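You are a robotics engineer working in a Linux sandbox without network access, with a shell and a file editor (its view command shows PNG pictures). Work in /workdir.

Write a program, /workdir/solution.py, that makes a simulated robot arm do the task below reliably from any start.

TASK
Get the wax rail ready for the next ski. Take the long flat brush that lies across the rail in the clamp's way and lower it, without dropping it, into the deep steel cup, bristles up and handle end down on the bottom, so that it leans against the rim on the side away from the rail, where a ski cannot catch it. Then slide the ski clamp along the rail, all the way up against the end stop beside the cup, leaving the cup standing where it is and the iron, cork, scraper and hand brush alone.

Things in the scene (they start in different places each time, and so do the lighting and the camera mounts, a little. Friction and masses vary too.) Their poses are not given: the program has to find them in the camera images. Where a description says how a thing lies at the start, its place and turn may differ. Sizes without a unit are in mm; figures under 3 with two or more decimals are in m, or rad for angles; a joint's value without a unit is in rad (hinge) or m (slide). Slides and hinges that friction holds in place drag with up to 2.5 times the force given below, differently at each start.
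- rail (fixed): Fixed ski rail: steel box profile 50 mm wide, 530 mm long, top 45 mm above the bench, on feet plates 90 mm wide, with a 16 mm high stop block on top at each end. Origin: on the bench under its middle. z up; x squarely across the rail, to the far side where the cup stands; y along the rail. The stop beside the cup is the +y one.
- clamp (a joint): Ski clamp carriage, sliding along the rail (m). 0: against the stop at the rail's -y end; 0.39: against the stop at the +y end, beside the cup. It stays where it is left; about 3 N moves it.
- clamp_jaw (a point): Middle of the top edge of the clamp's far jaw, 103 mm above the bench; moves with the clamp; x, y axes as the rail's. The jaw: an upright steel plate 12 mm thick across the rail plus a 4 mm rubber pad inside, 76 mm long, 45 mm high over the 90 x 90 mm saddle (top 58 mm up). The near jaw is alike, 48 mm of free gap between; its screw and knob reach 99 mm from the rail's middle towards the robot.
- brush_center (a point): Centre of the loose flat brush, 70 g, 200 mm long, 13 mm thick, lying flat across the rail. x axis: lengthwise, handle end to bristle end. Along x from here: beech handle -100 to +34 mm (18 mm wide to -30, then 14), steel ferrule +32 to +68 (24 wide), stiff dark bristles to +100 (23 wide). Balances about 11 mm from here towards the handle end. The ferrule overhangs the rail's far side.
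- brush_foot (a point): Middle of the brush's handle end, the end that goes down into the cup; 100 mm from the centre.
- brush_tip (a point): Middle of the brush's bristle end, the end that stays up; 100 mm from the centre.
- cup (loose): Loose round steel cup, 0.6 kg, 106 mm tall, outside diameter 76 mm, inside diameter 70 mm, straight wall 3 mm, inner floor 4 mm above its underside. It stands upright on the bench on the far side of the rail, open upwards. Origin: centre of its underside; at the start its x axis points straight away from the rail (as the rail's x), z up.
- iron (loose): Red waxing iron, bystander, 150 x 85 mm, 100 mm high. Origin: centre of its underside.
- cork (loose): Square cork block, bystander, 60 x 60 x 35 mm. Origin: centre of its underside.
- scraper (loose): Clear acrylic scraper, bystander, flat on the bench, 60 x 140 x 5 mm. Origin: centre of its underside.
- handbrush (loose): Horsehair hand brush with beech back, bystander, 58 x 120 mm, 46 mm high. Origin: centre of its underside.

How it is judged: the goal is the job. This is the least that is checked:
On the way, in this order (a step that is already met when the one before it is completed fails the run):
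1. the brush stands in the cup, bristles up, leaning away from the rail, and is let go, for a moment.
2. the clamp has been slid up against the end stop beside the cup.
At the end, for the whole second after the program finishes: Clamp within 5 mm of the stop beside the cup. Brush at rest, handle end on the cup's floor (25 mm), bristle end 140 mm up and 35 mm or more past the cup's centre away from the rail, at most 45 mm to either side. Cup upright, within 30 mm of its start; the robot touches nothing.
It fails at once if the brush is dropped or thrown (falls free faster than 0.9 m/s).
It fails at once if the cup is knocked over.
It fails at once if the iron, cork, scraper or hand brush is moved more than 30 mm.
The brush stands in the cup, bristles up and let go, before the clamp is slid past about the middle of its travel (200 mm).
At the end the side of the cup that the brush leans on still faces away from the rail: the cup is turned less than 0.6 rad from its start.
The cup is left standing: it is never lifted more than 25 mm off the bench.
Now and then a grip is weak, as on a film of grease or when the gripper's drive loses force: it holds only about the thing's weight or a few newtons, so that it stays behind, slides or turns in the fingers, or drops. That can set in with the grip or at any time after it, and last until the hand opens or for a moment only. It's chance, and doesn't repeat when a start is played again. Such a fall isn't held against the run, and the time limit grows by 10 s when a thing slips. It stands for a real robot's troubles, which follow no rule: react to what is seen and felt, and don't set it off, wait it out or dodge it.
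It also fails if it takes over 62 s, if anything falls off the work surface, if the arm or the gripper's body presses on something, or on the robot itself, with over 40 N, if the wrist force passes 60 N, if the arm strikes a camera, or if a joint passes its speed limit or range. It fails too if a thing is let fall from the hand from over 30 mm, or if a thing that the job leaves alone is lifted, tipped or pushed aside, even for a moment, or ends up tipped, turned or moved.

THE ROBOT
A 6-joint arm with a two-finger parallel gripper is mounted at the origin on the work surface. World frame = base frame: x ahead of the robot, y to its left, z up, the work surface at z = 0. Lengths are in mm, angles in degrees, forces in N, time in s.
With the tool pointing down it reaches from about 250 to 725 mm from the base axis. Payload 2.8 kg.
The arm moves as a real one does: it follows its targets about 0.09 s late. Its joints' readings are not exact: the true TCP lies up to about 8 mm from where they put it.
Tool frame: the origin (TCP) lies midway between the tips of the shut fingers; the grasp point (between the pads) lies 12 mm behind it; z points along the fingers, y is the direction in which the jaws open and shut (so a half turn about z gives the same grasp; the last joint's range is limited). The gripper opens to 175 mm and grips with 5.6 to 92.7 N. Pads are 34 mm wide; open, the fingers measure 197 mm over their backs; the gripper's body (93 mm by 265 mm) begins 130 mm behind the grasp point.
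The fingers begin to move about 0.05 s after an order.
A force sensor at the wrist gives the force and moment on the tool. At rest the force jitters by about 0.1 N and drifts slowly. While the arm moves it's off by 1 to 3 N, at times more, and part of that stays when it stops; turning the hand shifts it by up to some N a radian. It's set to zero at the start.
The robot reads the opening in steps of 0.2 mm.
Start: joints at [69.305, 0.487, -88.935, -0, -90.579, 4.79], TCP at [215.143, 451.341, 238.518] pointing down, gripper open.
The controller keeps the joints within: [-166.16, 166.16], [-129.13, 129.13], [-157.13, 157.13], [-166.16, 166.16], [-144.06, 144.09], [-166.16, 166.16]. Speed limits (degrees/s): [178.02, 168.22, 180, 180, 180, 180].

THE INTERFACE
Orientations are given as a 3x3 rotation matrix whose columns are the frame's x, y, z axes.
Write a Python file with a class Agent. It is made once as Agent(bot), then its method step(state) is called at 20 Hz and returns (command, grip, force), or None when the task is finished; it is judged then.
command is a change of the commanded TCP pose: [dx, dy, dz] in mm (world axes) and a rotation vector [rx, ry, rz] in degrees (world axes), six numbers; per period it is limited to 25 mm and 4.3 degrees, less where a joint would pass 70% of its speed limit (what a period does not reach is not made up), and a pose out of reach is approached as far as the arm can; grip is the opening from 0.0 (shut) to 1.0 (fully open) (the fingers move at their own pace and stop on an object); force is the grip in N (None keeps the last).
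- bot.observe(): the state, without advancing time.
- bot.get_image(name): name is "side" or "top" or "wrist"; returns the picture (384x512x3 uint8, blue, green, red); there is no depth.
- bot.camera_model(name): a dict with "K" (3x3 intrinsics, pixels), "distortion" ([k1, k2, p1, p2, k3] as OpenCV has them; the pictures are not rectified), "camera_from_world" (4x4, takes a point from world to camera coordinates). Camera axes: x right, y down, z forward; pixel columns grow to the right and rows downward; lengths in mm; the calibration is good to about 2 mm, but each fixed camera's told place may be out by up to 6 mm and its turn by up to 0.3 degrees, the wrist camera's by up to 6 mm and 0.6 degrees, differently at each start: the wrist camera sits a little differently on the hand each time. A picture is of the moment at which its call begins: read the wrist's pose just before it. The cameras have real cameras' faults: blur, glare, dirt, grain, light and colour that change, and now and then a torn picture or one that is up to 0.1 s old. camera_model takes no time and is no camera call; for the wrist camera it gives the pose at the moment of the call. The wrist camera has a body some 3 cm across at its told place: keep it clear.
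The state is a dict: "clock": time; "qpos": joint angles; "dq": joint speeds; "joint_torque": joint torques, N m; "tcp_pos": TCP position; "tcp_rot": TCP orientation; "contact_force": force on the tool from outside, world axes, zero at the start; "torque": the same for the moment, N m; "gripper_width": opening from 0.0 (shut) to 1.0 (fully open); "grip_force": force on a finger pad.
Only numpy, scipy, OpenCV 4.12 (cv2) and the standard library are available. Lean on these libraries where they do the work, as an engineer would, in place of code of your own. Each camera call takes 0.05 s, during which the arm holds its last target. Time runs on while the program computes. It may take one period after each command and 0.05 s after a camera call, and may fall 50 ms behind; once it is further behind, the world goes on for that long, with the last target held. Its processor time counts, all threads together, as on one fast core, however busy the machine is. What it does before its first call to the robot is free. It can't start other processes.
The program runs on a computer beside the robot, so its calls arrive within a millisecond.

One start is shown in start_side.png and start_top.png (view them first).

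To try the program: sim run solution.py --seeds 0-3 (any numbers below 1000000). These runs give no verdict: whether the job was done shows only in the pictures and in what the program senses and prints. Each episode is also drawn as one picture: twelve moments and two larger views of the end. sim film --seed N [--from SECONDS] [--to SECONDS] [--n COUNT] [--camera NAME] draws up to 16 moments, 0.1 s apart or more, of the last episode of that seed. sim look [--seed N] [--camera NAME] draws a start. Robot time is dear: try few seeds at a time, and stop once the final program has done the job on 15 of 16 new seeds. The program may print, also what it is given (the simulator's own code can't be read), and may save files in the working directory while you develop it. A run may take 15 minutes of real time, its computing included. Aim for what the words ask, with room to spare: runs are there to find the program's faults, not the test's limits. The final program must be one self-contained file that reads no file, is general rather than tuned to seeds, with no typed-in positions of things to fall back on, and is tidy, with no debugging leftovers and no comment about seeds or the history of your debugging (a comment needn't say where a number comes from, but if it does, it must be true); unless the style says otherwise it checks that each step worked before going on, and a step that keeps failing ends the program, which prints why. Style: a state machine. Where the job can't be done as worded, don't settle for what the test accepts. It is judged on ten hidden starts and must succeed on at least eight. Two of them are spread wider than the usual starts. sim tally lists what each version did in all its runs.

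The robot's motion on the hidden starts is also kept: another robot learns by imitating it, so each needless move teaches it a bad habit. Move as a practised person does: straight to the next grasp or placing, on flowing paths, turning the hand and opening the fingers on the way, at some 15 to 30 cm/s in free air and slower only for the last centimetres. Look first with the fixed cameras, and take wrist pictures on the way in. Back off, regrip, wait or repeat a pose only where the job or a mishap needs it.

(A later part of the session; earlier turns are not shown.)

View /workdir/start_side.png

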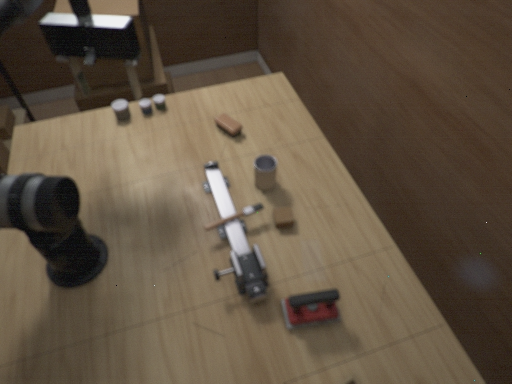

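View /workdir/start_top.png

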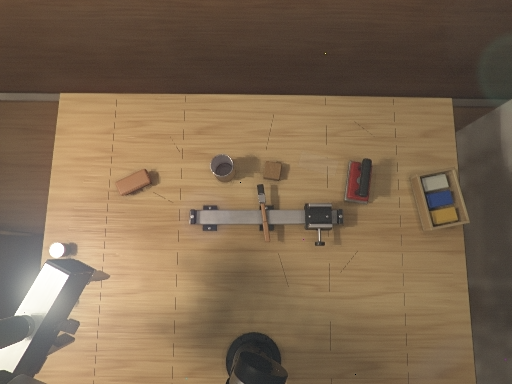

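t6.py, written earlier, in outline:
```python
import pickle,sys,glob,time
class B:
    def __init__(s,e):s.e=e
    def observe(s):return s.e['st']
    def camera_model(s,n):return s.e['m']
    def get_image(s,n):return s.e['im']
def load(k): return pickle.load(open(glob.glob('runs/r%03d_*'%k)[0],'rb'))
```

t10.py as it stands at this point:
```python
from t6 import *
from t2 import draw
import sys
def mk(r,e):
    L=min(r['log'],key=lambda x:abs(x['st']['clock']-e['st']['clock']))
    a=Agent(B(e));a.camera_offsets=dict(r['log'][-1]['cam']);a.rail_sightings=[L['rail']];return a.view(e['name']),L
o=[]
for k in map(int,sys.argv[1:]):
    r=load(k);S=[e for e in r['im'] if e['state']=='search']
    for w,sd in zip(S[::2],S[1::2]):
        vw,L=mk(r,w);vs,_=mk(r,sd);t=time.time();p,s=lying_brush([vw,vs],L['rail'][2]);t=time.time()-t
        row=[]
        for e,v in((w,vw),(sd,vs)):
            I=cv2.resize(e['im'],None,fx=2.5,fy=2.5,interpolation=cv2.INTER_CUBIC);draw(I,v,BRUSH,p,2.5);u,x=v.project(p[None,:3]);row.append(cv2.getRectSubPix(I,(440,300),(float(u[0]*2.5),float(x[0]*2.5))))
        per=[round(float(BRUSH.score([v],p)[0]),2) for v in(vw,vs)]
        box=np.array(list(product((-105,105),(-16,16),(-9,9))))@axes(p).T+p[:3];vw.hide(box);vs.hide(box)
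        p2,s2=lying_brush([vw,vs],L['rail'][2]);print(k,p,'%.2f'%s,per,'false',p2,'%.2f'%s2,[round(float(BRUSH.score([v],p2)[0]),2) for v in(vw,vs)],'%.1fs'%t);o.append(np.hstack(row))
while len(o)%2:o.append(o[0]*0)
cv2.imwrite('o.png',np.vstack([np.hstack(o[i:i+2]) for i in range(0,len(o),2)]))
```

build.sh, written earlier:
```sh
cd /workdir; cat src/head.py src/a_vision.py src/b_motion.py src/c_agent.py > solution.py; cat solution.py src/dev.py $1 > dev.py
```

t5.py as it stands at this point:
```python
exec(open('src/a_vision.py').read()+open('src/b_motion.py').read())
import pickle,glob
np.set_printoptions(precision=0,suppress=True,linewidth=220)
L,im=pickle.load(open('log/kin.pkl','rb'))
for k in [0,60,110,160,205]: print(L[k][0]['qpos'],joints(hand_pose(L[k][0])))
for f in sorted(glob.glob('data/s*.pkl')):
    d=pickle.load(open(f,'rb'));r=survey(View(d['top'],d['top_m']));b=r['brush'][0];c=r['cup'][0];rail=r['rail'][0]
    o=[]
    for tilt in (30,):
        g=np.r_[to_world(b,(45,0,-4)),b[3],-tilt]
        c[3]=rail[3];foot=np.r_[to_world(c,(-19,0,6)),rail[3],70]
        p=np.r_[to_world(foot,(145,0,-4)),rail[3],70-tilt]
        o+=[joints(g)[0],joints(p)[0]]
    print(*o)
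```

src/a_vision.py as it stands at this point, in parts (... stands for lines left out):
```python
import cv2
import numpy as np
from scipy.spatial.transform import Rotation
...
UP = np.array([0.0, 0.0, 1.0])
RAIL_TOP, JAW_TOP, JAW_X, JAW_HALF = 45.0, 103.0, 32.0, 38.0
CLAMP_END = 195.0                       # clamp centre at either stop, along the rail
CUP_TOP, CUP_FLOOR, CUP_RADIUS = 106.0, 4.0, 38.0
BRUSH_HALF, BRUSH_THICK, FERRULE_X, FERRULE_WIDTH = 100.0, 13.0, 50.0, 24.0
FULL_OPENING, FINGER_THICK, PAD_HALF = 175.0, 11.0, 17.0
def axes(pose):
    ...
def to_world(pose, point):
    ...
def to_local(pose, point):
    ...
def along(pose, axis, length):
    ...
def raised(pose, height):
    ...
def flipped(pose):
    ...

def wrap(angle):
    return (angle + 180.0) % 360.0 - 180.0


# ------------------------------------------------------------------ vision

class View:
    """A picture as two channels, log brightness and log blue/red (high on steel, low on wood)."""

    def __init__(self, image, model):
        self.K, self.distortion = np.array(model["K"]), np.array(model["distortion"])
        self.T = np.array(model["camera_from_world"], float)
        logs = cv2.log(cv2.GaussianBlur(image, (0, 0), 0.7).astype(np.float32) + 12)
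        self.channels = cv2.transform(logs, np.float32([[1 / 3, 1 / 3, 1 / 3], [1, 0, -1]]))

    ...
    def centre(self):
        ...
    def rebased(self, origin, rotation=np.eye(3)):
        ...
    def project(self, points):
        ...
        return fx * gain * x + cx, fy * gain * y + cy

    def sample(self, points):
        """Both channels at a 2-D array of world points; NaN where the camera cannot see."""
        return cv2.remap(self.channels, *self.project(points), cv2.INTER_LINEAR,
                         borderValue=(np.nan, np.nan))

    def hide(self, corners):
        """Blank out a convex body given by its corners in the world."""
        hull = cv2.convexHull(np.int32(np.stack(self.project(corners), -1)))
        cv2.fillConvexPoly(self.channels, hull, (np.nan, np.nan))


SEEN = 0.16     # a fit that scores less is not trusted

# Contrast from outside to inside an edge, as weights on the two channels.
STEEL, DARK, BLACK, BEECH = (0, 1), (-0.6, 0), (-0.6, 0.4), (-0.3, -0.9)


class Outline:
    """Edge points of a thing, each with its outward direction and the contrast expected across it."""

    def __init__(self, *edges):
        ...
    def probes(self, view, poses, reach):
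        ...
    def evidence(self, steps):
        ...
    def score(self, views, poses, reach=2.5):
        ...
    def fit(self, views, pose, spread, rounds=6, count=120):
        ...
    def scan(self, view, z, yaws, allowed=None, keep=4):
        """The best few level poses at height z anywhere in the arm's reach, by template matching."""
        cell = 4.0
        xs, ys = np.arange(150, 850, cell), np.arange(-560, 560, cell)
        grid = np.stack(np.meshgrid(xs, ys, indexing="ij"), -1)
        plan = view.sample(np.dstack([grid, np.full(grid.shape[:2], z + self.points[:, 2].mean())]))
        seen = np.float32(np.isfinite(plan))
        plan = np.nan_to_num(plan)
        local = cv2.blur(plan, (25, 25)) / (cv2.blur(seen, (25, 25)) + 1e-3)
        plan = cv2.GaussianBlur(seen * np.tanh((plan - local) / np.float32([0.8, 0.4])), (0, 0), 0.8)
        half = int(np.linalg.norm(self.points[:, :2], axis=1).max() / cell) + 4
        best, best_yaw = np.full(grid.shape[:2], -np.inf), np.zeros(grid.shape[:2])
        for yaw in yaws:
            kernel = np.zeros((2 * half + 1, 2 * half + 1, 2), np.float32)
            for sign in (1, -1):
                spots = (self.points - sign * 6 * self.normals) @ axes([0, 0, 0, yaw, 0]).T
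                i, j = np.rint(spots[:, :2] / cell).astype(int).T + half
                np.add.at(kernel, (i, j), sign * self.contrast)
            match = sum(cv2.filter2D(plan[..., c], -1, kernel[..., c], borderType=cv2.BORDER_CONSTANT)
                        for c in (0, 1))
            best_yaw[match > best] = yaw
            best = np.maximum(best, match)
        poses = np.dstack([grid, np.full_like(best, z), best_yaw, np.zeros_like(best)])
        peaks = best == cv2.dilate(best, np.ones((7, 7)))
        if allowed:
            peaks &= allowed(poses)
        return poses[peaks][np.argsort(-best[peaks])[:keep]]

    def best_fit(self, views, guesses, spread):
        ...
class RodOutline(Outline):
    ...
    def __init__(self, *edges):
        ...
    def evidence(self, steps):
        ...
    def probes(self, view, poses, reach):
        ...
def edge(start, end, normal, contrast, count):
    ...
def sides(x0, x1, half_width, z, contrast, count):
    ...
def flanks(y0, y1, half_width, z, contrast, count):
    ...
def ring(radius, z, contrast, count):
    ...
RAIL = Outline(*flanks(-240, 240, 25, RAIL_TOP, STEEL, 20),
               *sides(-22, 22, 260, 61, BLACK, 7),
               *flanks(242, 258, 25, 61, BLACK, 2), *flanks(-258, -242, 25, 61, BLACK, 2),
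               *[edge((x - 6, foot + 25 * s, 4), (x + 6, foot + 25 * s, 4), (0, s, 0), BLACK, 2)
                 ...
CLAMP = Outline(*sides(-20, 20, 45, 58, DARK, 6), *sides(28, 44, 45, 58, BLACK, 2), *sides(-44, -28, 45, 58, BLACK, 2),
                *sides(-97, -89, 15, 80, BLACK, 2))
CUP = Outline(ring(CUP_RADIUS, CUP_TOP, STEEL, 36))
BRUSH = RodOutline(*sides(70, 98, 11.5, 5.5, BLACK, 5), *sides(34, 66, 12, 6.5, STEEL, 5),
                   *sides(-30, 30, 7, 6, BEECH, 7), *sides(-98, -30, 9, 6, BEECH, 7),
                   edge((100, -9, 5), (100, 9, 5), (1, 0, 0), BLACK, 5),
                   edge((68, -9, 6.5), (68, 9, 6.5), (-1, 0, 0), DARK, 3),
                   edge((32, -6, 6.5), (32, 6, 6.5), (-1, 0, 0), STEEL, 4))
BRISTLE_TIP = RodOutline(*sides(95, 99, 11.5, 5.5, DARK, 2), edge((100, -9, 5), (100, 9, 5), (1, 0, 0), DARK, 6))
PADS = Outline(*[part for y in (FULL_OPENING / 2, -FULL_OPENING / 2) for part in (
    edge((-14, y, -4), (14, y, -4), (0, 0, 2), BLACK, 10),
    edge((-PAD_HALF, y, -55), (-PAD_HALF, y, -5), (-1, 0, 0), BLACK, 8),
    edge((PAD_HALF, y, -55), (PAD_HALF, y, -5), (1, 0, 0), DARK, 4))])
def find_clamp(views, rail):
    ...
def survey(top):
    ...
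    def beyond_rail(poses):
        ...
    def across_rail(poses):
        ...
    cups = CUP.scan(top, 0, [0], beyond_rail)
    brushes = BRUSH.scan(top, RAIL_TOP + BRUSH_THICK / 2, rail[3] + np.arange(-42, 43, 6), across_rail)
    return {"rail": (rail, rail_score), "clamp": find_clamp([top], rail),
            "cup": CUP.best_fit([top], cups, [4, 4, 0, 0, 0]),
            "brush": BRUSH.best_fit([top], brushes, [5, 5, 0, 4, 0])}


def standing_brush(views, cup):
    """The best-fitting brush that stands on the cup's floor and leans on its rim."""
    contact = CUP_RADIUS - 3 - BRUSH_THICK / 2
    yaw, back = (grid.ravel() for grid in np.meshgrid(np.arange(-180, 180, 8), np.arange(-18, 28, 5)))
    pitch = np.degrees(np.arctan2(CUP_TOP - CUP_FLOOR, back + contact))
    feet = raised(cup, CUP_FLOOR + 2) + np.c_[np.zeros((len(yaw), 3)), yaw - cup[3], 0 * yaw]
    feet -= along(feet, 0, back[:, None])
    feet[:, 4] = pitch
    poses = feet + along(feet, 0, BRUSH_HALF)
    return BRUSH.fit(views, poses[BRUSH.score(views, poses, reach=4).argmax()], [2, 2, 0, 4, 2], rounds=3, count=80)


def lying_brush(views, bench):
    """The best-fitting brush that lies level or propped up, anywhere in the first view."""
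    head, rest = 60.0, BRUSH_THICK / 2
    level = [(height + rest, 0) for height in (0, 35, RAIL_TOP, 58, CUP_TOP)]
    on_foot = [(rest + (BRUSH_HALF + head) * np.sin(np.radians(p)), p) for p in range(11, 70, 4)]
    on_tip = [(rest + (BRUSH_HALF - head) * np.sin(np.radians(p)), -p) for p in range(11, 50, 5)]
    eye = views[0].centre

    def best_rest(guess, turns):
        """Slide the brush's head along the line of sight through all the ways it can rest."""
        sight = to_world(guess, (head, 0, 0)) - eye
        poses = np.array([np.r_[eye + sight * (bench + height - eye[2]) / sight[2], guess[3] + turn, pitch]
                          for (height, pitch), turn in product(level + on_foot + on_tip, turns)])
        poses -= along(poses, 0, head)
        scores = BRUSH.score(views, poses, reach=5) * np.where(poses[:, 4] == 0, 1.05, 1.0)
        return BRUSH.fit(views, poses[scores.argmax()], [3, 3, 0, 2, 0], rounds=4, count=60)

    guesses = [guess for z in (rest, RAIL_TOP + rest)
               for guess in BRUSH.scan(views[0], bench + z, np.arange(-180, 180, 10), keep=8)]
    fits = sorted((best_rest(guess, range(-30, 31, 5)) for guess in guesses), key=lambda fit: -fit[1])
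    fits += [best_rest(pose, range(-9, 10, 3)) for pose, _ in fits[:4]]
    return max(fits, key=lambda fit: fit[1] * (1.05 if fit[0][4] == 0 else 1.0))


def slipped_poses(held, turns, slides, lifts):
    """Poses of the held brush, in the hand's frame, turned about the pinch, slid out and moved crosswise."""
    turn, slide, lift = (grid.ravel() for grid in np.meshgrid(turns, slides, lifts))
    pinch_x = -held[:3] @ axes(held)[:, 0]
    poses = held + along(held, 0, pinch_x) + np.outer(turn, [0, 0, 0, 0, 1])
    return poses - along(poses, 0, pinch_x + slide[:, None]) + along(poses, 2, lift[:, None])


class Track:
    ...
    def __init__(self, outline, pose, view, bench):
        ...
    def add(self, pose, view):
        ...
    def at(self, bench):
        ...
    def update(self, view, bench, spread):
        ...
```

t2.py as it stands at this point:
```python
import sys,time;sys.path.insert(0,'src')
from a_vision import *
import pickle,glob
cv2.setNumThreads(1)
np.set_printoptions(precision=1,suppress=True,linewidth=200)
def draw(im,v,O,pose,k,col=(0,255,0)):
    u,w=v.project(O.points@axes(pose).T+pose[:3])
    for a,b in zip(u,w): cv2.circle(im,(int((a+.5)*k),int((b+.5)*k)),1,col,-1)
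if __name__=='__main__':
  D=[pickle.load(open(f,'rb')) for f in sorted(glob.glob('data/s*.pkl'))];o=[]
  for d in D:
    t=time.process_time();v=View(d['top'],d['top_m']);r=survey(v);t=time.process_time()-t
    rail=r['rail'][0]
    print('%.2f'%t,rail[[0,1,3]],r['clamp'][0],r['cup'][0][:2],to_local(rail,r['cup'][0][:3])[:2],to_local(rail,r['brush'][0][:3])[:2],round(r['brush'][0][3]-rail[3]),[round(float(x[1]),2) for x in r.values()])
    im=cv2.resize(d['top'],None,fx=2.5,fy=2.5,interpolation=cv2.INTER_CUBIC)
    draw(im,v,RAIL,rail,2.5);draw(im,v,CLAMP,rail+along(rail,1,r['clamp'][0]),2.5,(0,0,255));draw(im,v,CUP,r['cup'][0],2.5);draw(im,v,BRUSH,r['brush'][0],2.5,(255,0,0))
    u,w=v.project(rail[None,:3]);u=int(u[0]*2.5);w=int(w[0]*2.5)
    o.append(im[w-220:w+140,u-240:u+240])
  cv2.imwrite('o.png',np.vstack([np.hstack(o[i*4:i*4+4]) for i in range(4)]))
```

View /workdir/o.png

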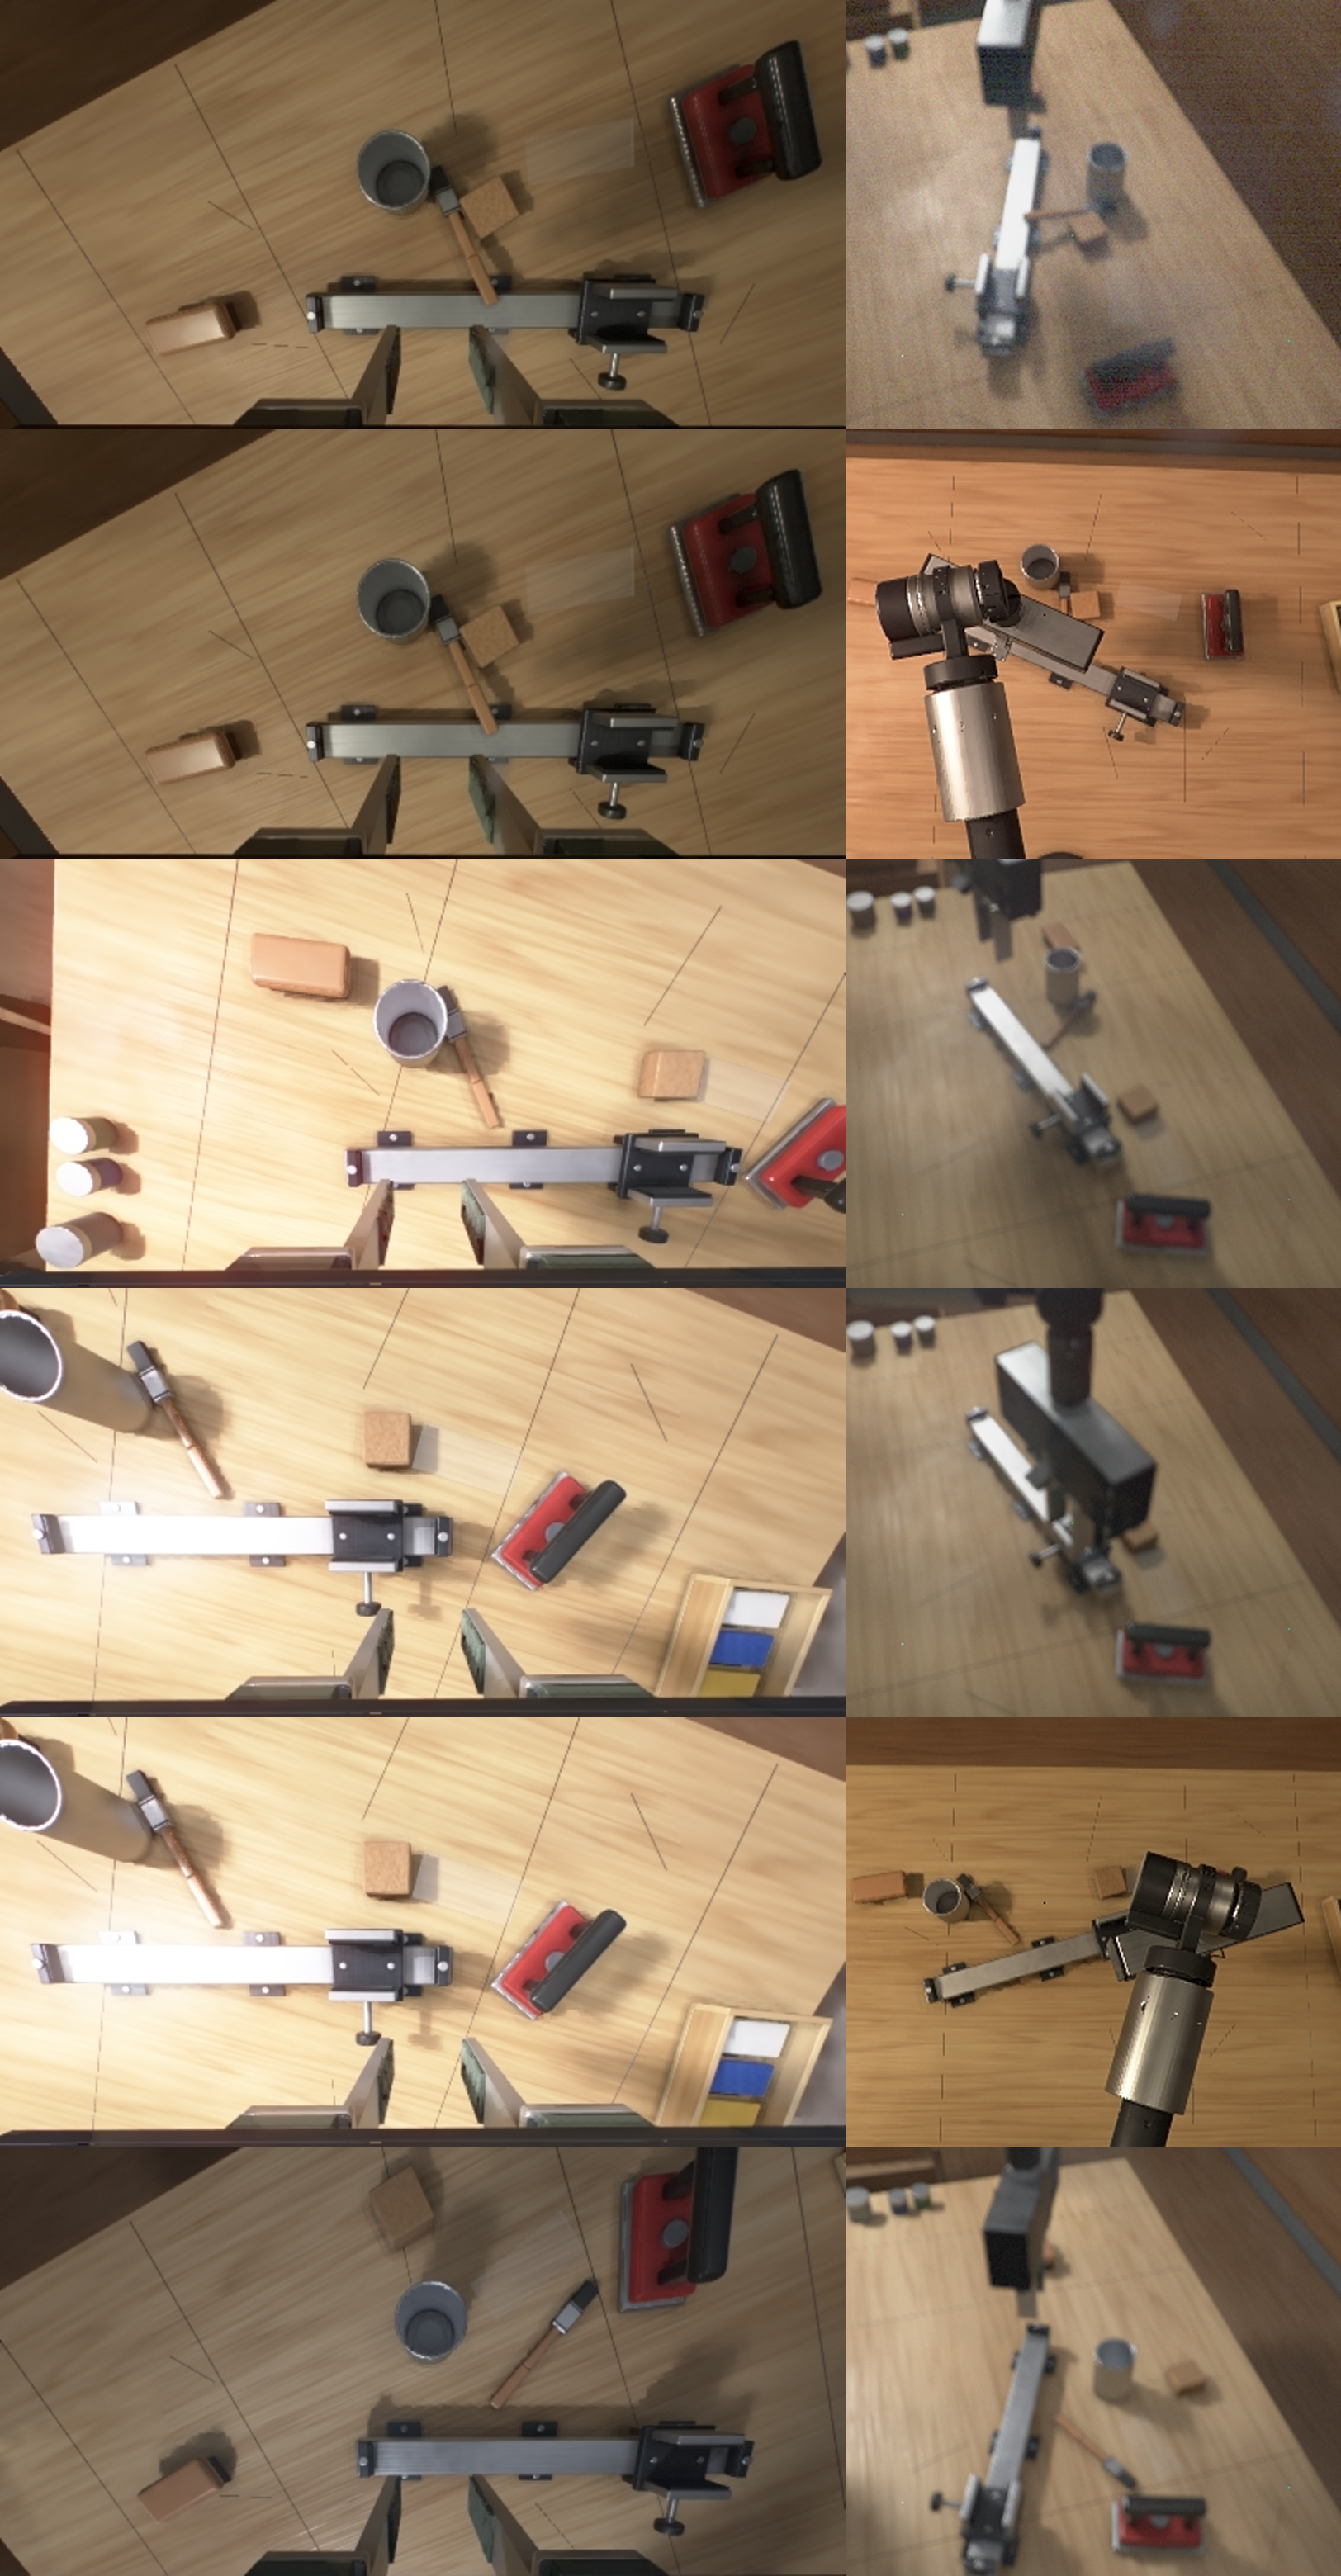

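```bash
cd /workdir; cat > t12.py <<'E'
from t6 import *
o=[]
for k,j in ((21,0),(22,0),(24,0),(18,0),(20,0)):
    r=load(k);S=[e for e in r['im'] if e['state']=='search'];row=[]
    for im in (S[j]['im'][40:220,180:400],cv2.resize(S[j+1]['im'][130:265,180:345],(220,180))):
        f=np.log(cv2.GaussianBlur(im,(0,0),.7).astype('f')+12)
        for c in (f[...,2]-f[...,0],f[...,2]-f[...,1],(f[...,2]-f[...,1])-.25*(f[...,2]-f[...,0])):
            row.append((128+(c-np.median(c))*500).clip(0,255).astype('u1'))
    o.append(np.hstack(row))
cv2.imwrite('o.png',cv2.resize(np.vstack(o),None,fx=1.4,fy=1.4))
E
python3 t12.py
```

View /workdir/o.png

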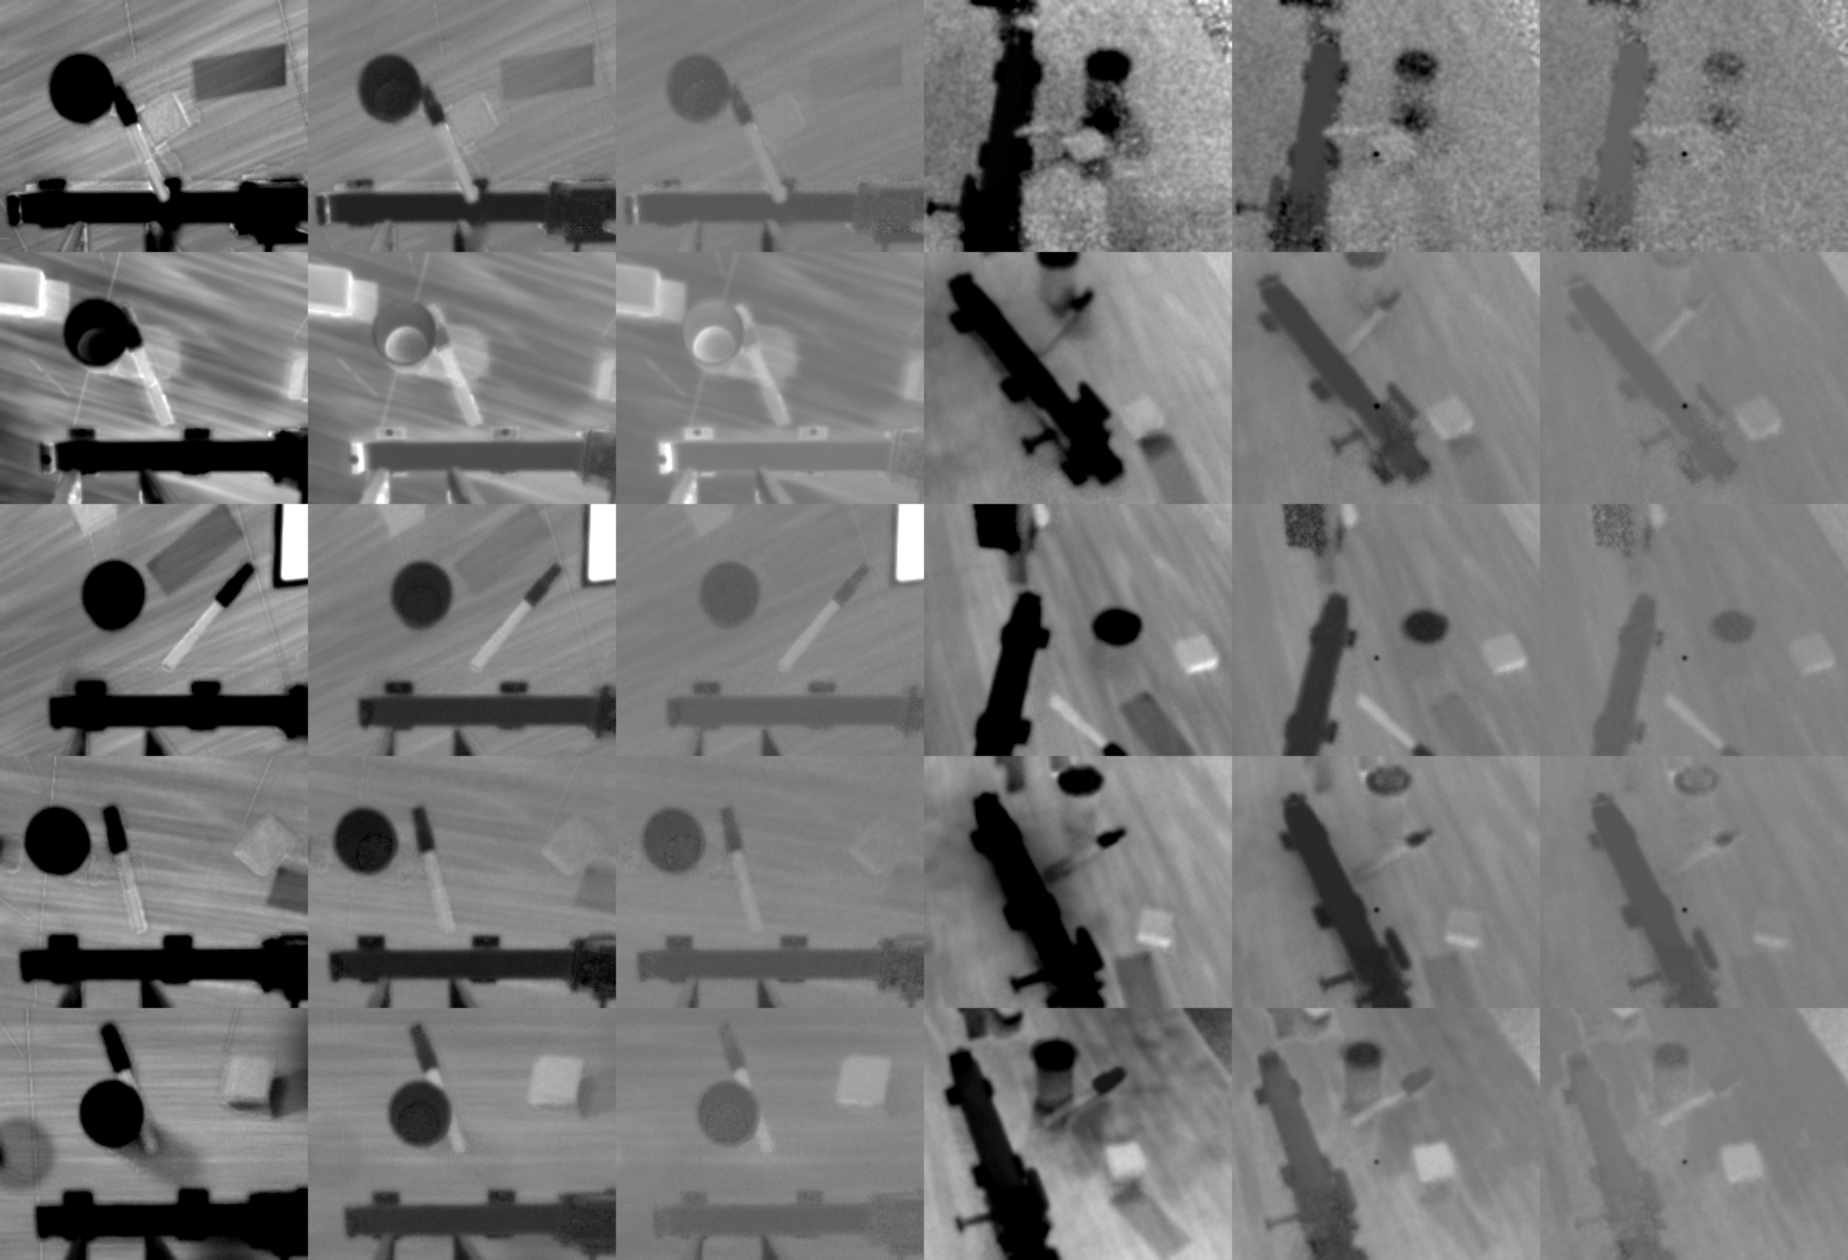

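```bash
cd /workdir; python3 - <<'E'
s=open('src/a_vision.py').read()
s=s.replace('"""A picture as two channels, log brightness and log blue/red (high on steel, low on wood)."""','"""A picture as three log channels: brightness, greyness (high on steel) and redness (high on beech and cork)."""')
s=s.replace("[1, 0, -1]]))","[1, 0, -1], [0.6, -3, 2.4]]))").replace("(np.nan, np.nan)","(np.nan,) * 3").replace("Both channels","The channels")
s=s.replace("weights on the two channels","weights on the three channels").replace("(0, 1), (-0.6, 0), (-0.6, 0.4), (-0.3, -0.9)","(0, 1, 0), (-0.6, 0, 0), (-0.6, 0.4, 0), (-0.1, 0, 1.2)")
a=s.index("        cell = 4.0");b=s.index("        half = int(")
s=s[:a]+'''        plan = cv2.GaussianBlur(np.tanh(view.plan(z + self.points[:, 2].mean()) / np.float32([0.8, 0.4, 0.4])), (0, 0), 0.8)
'''+s[b:]
s=s.replace("/ cell)","/ CELL)").replace("grid.shape[:2]","GRID.shape[:2]").replace("np.dstack([grid, np.full_like","np.dstack([GRID, np.full_like").replace("2 * half + 1, 2), np","2 * half + 1, 3), np").replace("for c in (0, 1))","for c in np.flatnonzero(self.contrast.any(axis=0)))")
s=s.replace('''    def hide(self''','''    def plan(self, z, window=25):
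        """The channels on GRID at height z, less their local mean."""
        plan = self.sample(np.dstack([GRID, np.full(GRID.shape[:2], z)]))
        seen, plan = np.float32(np.isfinite(plan)), np.nan_to_num(plan)
        return seen * (plan - cv2.blur(plan, (window, window)) / (cv2.blur(seen, (window, window)) + 1e-3))

    def hide(self''')
s=s.replace('''class View:''','''CELL = 4.0      # mm; GRID covers the bench as far as the arm reaches
GRID = np.stack(np.meshgrid(np.arange(150, 850, CELL), np.arange(-560, 560, CELL), indexing="ij"), -1)


class View:''')
s=s.replace('''def standing_brush''','''def clutter_map(top):
    """On GRID, how deep each cell lies inside a wide reddish thing: cork, hand brush or iron."""
    redness = cv2.GaussianBlur(top.plan(35, window=41)[..., 2], (0, 0), 1.2)
    blobs = cv2.morphologyEx(np.uint8(redness > 0.045), cv2.MORPH_OPEN, np.ones((8, 8)))
    return CELL * cv2.distanceTransform(blobs, cv2.DIST_L2, 3)


def depth_in_fixtures(points, rail, clamp, cup):
    """How deep points lie inside rail, clamp or cup; negative outside."""
    x, y, z = np.moveaxis(to_local(rail, points), -1, 0)
    return np.max([np.min([25 - np.abs(x), 265 - np.abs(y), np.where(np.abs(y) > 240, 61, RAIL_TOP) - z], axis=0),
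                   np.min([45 - x, 99 + x, 45 - np.abs(y - clamp), JAW_TOP - z], axis=0),
                   np.minimum(CUP_RADIUS - np.linalg.norm(points[..., :2] - cup[:2], axis=-1), CUP_TOP - z)], axis=0)


def standing_brush''')
a=s.index("def lying_brush");b=s.index("def slipped_poses")
s=s[:a]+'''def lying_brush(views, near, rail, clamp, cup):
    """The best-fitting brush that lies level or propped up, around a place in the first view."""
    head, rest, bench, eye = 60.0, BRUSH_THICK / 2, rail[2], views[0].centre
    level = [(height + rest, 0) for height in (0, 35, RAIL_TOP, 58, CUP_TOP)]
    on_foot = [(rest + (BRUSH_HALF + head) * np.sin(np.radians(p)), p) for p in range(9, 70, 3)]
    on_tip = [(rest + (BRUSH_HALF - head) * np.sin(np.radians(p)), -p) for p in range(9, 50, 3)]
    heights, pitches = np.transpose(level + on_foot + on_tip)

    def likelihood(poses):
        """Less than 1 for a brush that would cut into a fixture, or that nothing known holds up."""
        spine = poses[:, None, :3] + np.linspace(-BRUSH_HALF, BRUSH_HALF, 21)[:, None] * axes(poses)[:, None, :, 0]
        gap = -depth_in_fixtures(spine, rail, clamp, cup).max(axis=1)
        return np.where(gap < -3, 0.6, np.where(poses[:, 2] < bench + 10, 1.0, np.where(gap < 13, 0.97, 0.8)))

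    def best_rest(guess, turns):
        """Slide the brush's head along the line of sight through all the ways it can rest."""
        sight = to_world(guess, (head, 0, 0)) - eye
        poses = np.c_[eye + np.outer((bench + heights - eye[2]) / sight[2], sight), guess[3] + 0 * pitches, pitches]
        poses = np.concatenate([poses + np.r_[0, 0, 0, turn, 0] for turn in turns])
        poses -= along(poses, 0, head)
        scores = BRUSH.score(views, poses, reach=5) * likelihood(poses)
        pose, score = BRUSH.fit(views, poses[scores.argmax()], [3, 3, 0, 2, 0], rounds=4, count=60)
        return pose, score * likelihood(pose[None])[0]

    def nearby(poses):
        return np.linalg.norm(poses[..., :2] - near[:2], axis=-1) < 350

    guesses = [guess for z in (rest, RAIL_TOP + rest)
               for guess in BRUSH.scan(views[0], bench + z, np.arange(-180, 180, 8), nearby, keep=6)]
    fits = sorted((best_rest(guess, range(-24, 25, 4)) for guess in guesses), key=lambda fit: -fit[1])
    return max(fits + [best_rest(pose, range(-9, 10, 3)) for pose, _ in fits[:4]], key=lambda fit: fit[1])


'''+s[b:]
open('src/a_vision.py','w').write(s)
E
sh build.sh; python3 t2.py | cut -c1-150; cat > t10.py <<'E'
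from t6 import *
from t2 import draw
import sys
cv2.setNumThreads(1)
def mk(r,e):
    L=min(r['log'],key=lambda x:abs(x['st']['clock']-e['st']['clock']))
    a=Agent(B(e));a.camera_offsets=dict(r['log'][-1]['cam']);a.rail_sightings=[L['rail']];return a.view(e['name']),L
if __name__=='__main__':
  o=[]
  for k in map(int,sys.argv[1:]):
    r=load(k);S=[e for e in r['im'] if e['state']=='search']
    for w,sd in zip(S[::2],S[1::2]):
        if sd['name']!='side':continue
        vw,L=mk(r,w);vs,_=mk(r,sd);t=time.time();A=(L['cup'],L['rail'],L['clamp'],L['cup']);p,s=lying_brush([vw,vs],*A);t=time.time()-t
        row=[]
        for e,v in((w,vw),(sd,vs)):
            I=cv2.resize(e['im'],None,fx=2.5,fy=2.5,interpolation=cv2.INTER_CUBIC);draw(I,v,BRUSH,p,2.5);u,x=v.project(p[None,:3]);row.append(cv2.getRectSubPix(I,(300,300),(float(u[0]*2.5),float(x[0]*2.5))))
        per=[round(float(BRUSH.score([v],p)[0]),2) for v in(vw,vs)]
        box=np.array(list(product((-105,105),(-16,16),(-9,9))))@axes(p).T+p[:3];vw.hide(box);vs.hide(box)
        p2,s2=lying_brush([vw,vs],*A);print(k,p,'%.2f'%s,per,'false',p2,'%.2f'%s2,[round(float(BRUSH.score([v],p2)[0]),2) for v in(vw,vs)],'%.1fs'%t);o.append(np.hstack(row))
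  while len(o)%3:o.append(o[0]*0)
  cv2.imwrite('o.png',np.vstack([np.hstack(o[i:i+3]) for i in range(0,len(o),3)]))
  O=[]
  for f in sorted(glob.glob('data/s*.pkl')):
    d=pickle.load(open(f,'rb'));v=View(d['top'],d['top_m']);c=clutter_map(v)
    im=cv2.remap(d['top'],*v.project(np.dstack([GRID,np.full(GRID.shape[:2],35)])),1);im[(c>0)&(c<5)]=(0,255,0);O.append(cv2.resize(im[::-1,::-1][:130],None,fx=1.6,fy=1.6))
  cv2.imwrite('o2.png',np.vstack([np.hstack(O[i*4:i*4+4]) for i in range(4)]))
E
python3 t10.py 16 17 18 19 20 21 22 23 24
```

View /workdir/o.png

View /workdir/o2.png

```text
1.42 [468.1 -68.4 -12.4] -137.0 [675.1  67.3] [172.9 177.1] [18.7 23.3] 3 [0.34, 0.42, 0.31, 0.36]
1.44 [461.3  64.5 -15.2] -172.0 [650.9 190.9] [149.9 171.6] [13.1 37.6] 3 [0.39, 0.48, 0.37, 0.39]
1.46 [480.5 -44.9  -7.1] -153.0 [663.5  92.8] [164.7 159.1] [16.7 -4.2] -6 [0.42, 0.4, 0.46, 0.36]
1.34 [482.2 -29.9   1. ] -188.0 [653.2 139. ] [174.1 165.7] [12.4  8.8] -14 [0.38, 0.48, 0.4, 0.33]
1.27 [464.1 -89.7   6.9] -187.0 [596.3  76.9] [151.2 149.5] [15.2 13.7] 10 [0.36, 0.35, 0.36, 0.31]
1.37 [494.3 -66.3   7.9] -151.0 [628.6 136.9] [161.1 182.7] [12.3 34.2] 14 [0.39, 0.38, 0.37, 0.33]
1.06 [509.1  95.4  24.6] -125.0 [610.  280.8] [168.8 126.7] [10.6 44.1] -6 [0.43, 0.51, 0.44, 0.4]
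1.21 [552.5  33.1  11.7] -171.0 [679.5 204.5] [159.  142.2] [ 18.8 -15.9] 12 [0.4, 0.51, 0.42, 0.37]
1.43 [445.8 114.7   1.8] -134.0 [601.2 258.2] [159.9 138.4] [11.2 13.6] -12 [0.41, 0.45, 0.43, 0.36]
1.29 [ 473.9 -111.2  -33.2] -165.0 [704.8 -65.4] [168.1 164.8] [ 7.6 -6.5] 5 [0.39, 0.49, 0.45, 0.4]
1.05 [491.4 -66.2  -1.8] -159.0 [668.5 104.5] [171.6 176.2] [ 8.6 28.1] -1 [0.4, 0.37, 0.49, 0.42]
0.99 [425.2  80.2  14.2] -184.0 [549.9 262.1] [165.5 145.7] [ 17.6 -10.2] 15 [0.28, 0.34, 0.25, 0.36]
1.06 [511.9 -80.1   7.8] -195.0 [649.8  71.8] [157.3 131.9] [19.7 -8.9] 0 [0.41, 0.34, 0.45, 0.39]
1.30 [489.3 -59.5  -3.8] -186.0 [672.4  68.7] [174.2 140.2] [20.  23.2] 16 [0.35, 0.32, 0.43, 0.38]
1.30 [511.  -65.4   7.1] -148.0 [651.9 124.3] [163.4 170.7] [12.9 33.5] -1 [0.38, 0.43, 0.43, 0.4]
1.44 [532.5   0.4  13.2] -155.0 [662.8 210.3] [174.9 174.6] [10.5 29. ] 1 [0.42, 0.47, 0.43, 0.4]
16 [685.9  58.4  92.8  11.   63. ] 0.22 [0.51, 0.21] false [461.1  40.   34.6  89.3  18. ] 0.12 [0.15, 0.1] 3.3s
17 [476.9 -67.   46.4 -12.3   0. ] 0.36 [0.41, 0.33] false [ 513.2  -38.9   60.1 -110.2  -36. ] 0.18 [0.23, 0.14] 3.3s
18 [625.3 131.4   3.1  24.4   0. ] 0.23 [0.34, 0.12] false [524.1  89.6  43.7 -85.5 -24. ] 0.12 [0.23, 0.01] 3.8s
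19 [602.6 139.4   3.3  15.2   0. ] 0.32 [0.41, 0.24] false [501.   95.9  39.2 -71.  -21. ] 0.11 [0.2, 0.03] 3.5s
20 [662.4 102.8   4.7  22.4   0. ] 0.22 [0.32, 0.12] false [500.5 138.   71.6  94.6 -42. ] 0.14 [0.26, 0.04] 3.6s
21 [590.5  -1.1  30.    2.9 -15. ] 0.25 [0.35, 0.17] false [571.6 115.8  78.5  75.5 -48. ] 0.15 [0.23, 0.08] 3.6s
22 [604.4 176.9   2.   43.    0. ] 0.19 [0.21, 0.18] false [511.  120.8  42.7 -72.8 -24. ] 0.13 [0.26, 0.01] 3.9s
22 [598.8 178.5   0.9  45.7   0. ] 0.17 [0.35, 0.0] false [498.2 -48.9 106.9 -68.7   0. ] 0.11 [0.23, 0.0] 3.1s
23 [534.  -16.2  47.5   9.9   0. ] 0.34 [0.37, 0.33] false [547.7 123.6  38.3  91.7 -21. ] 0.17 [0.28, 0.08] 2.9s
24 [ 568.6 -167.     4.1  -61.1    0. ] 0.37 [0.43, 0.31] false [ 666.6 -358.3    4.1  -13.6    0. ] 0.17 [0.16, 0.17] 3.7s
```

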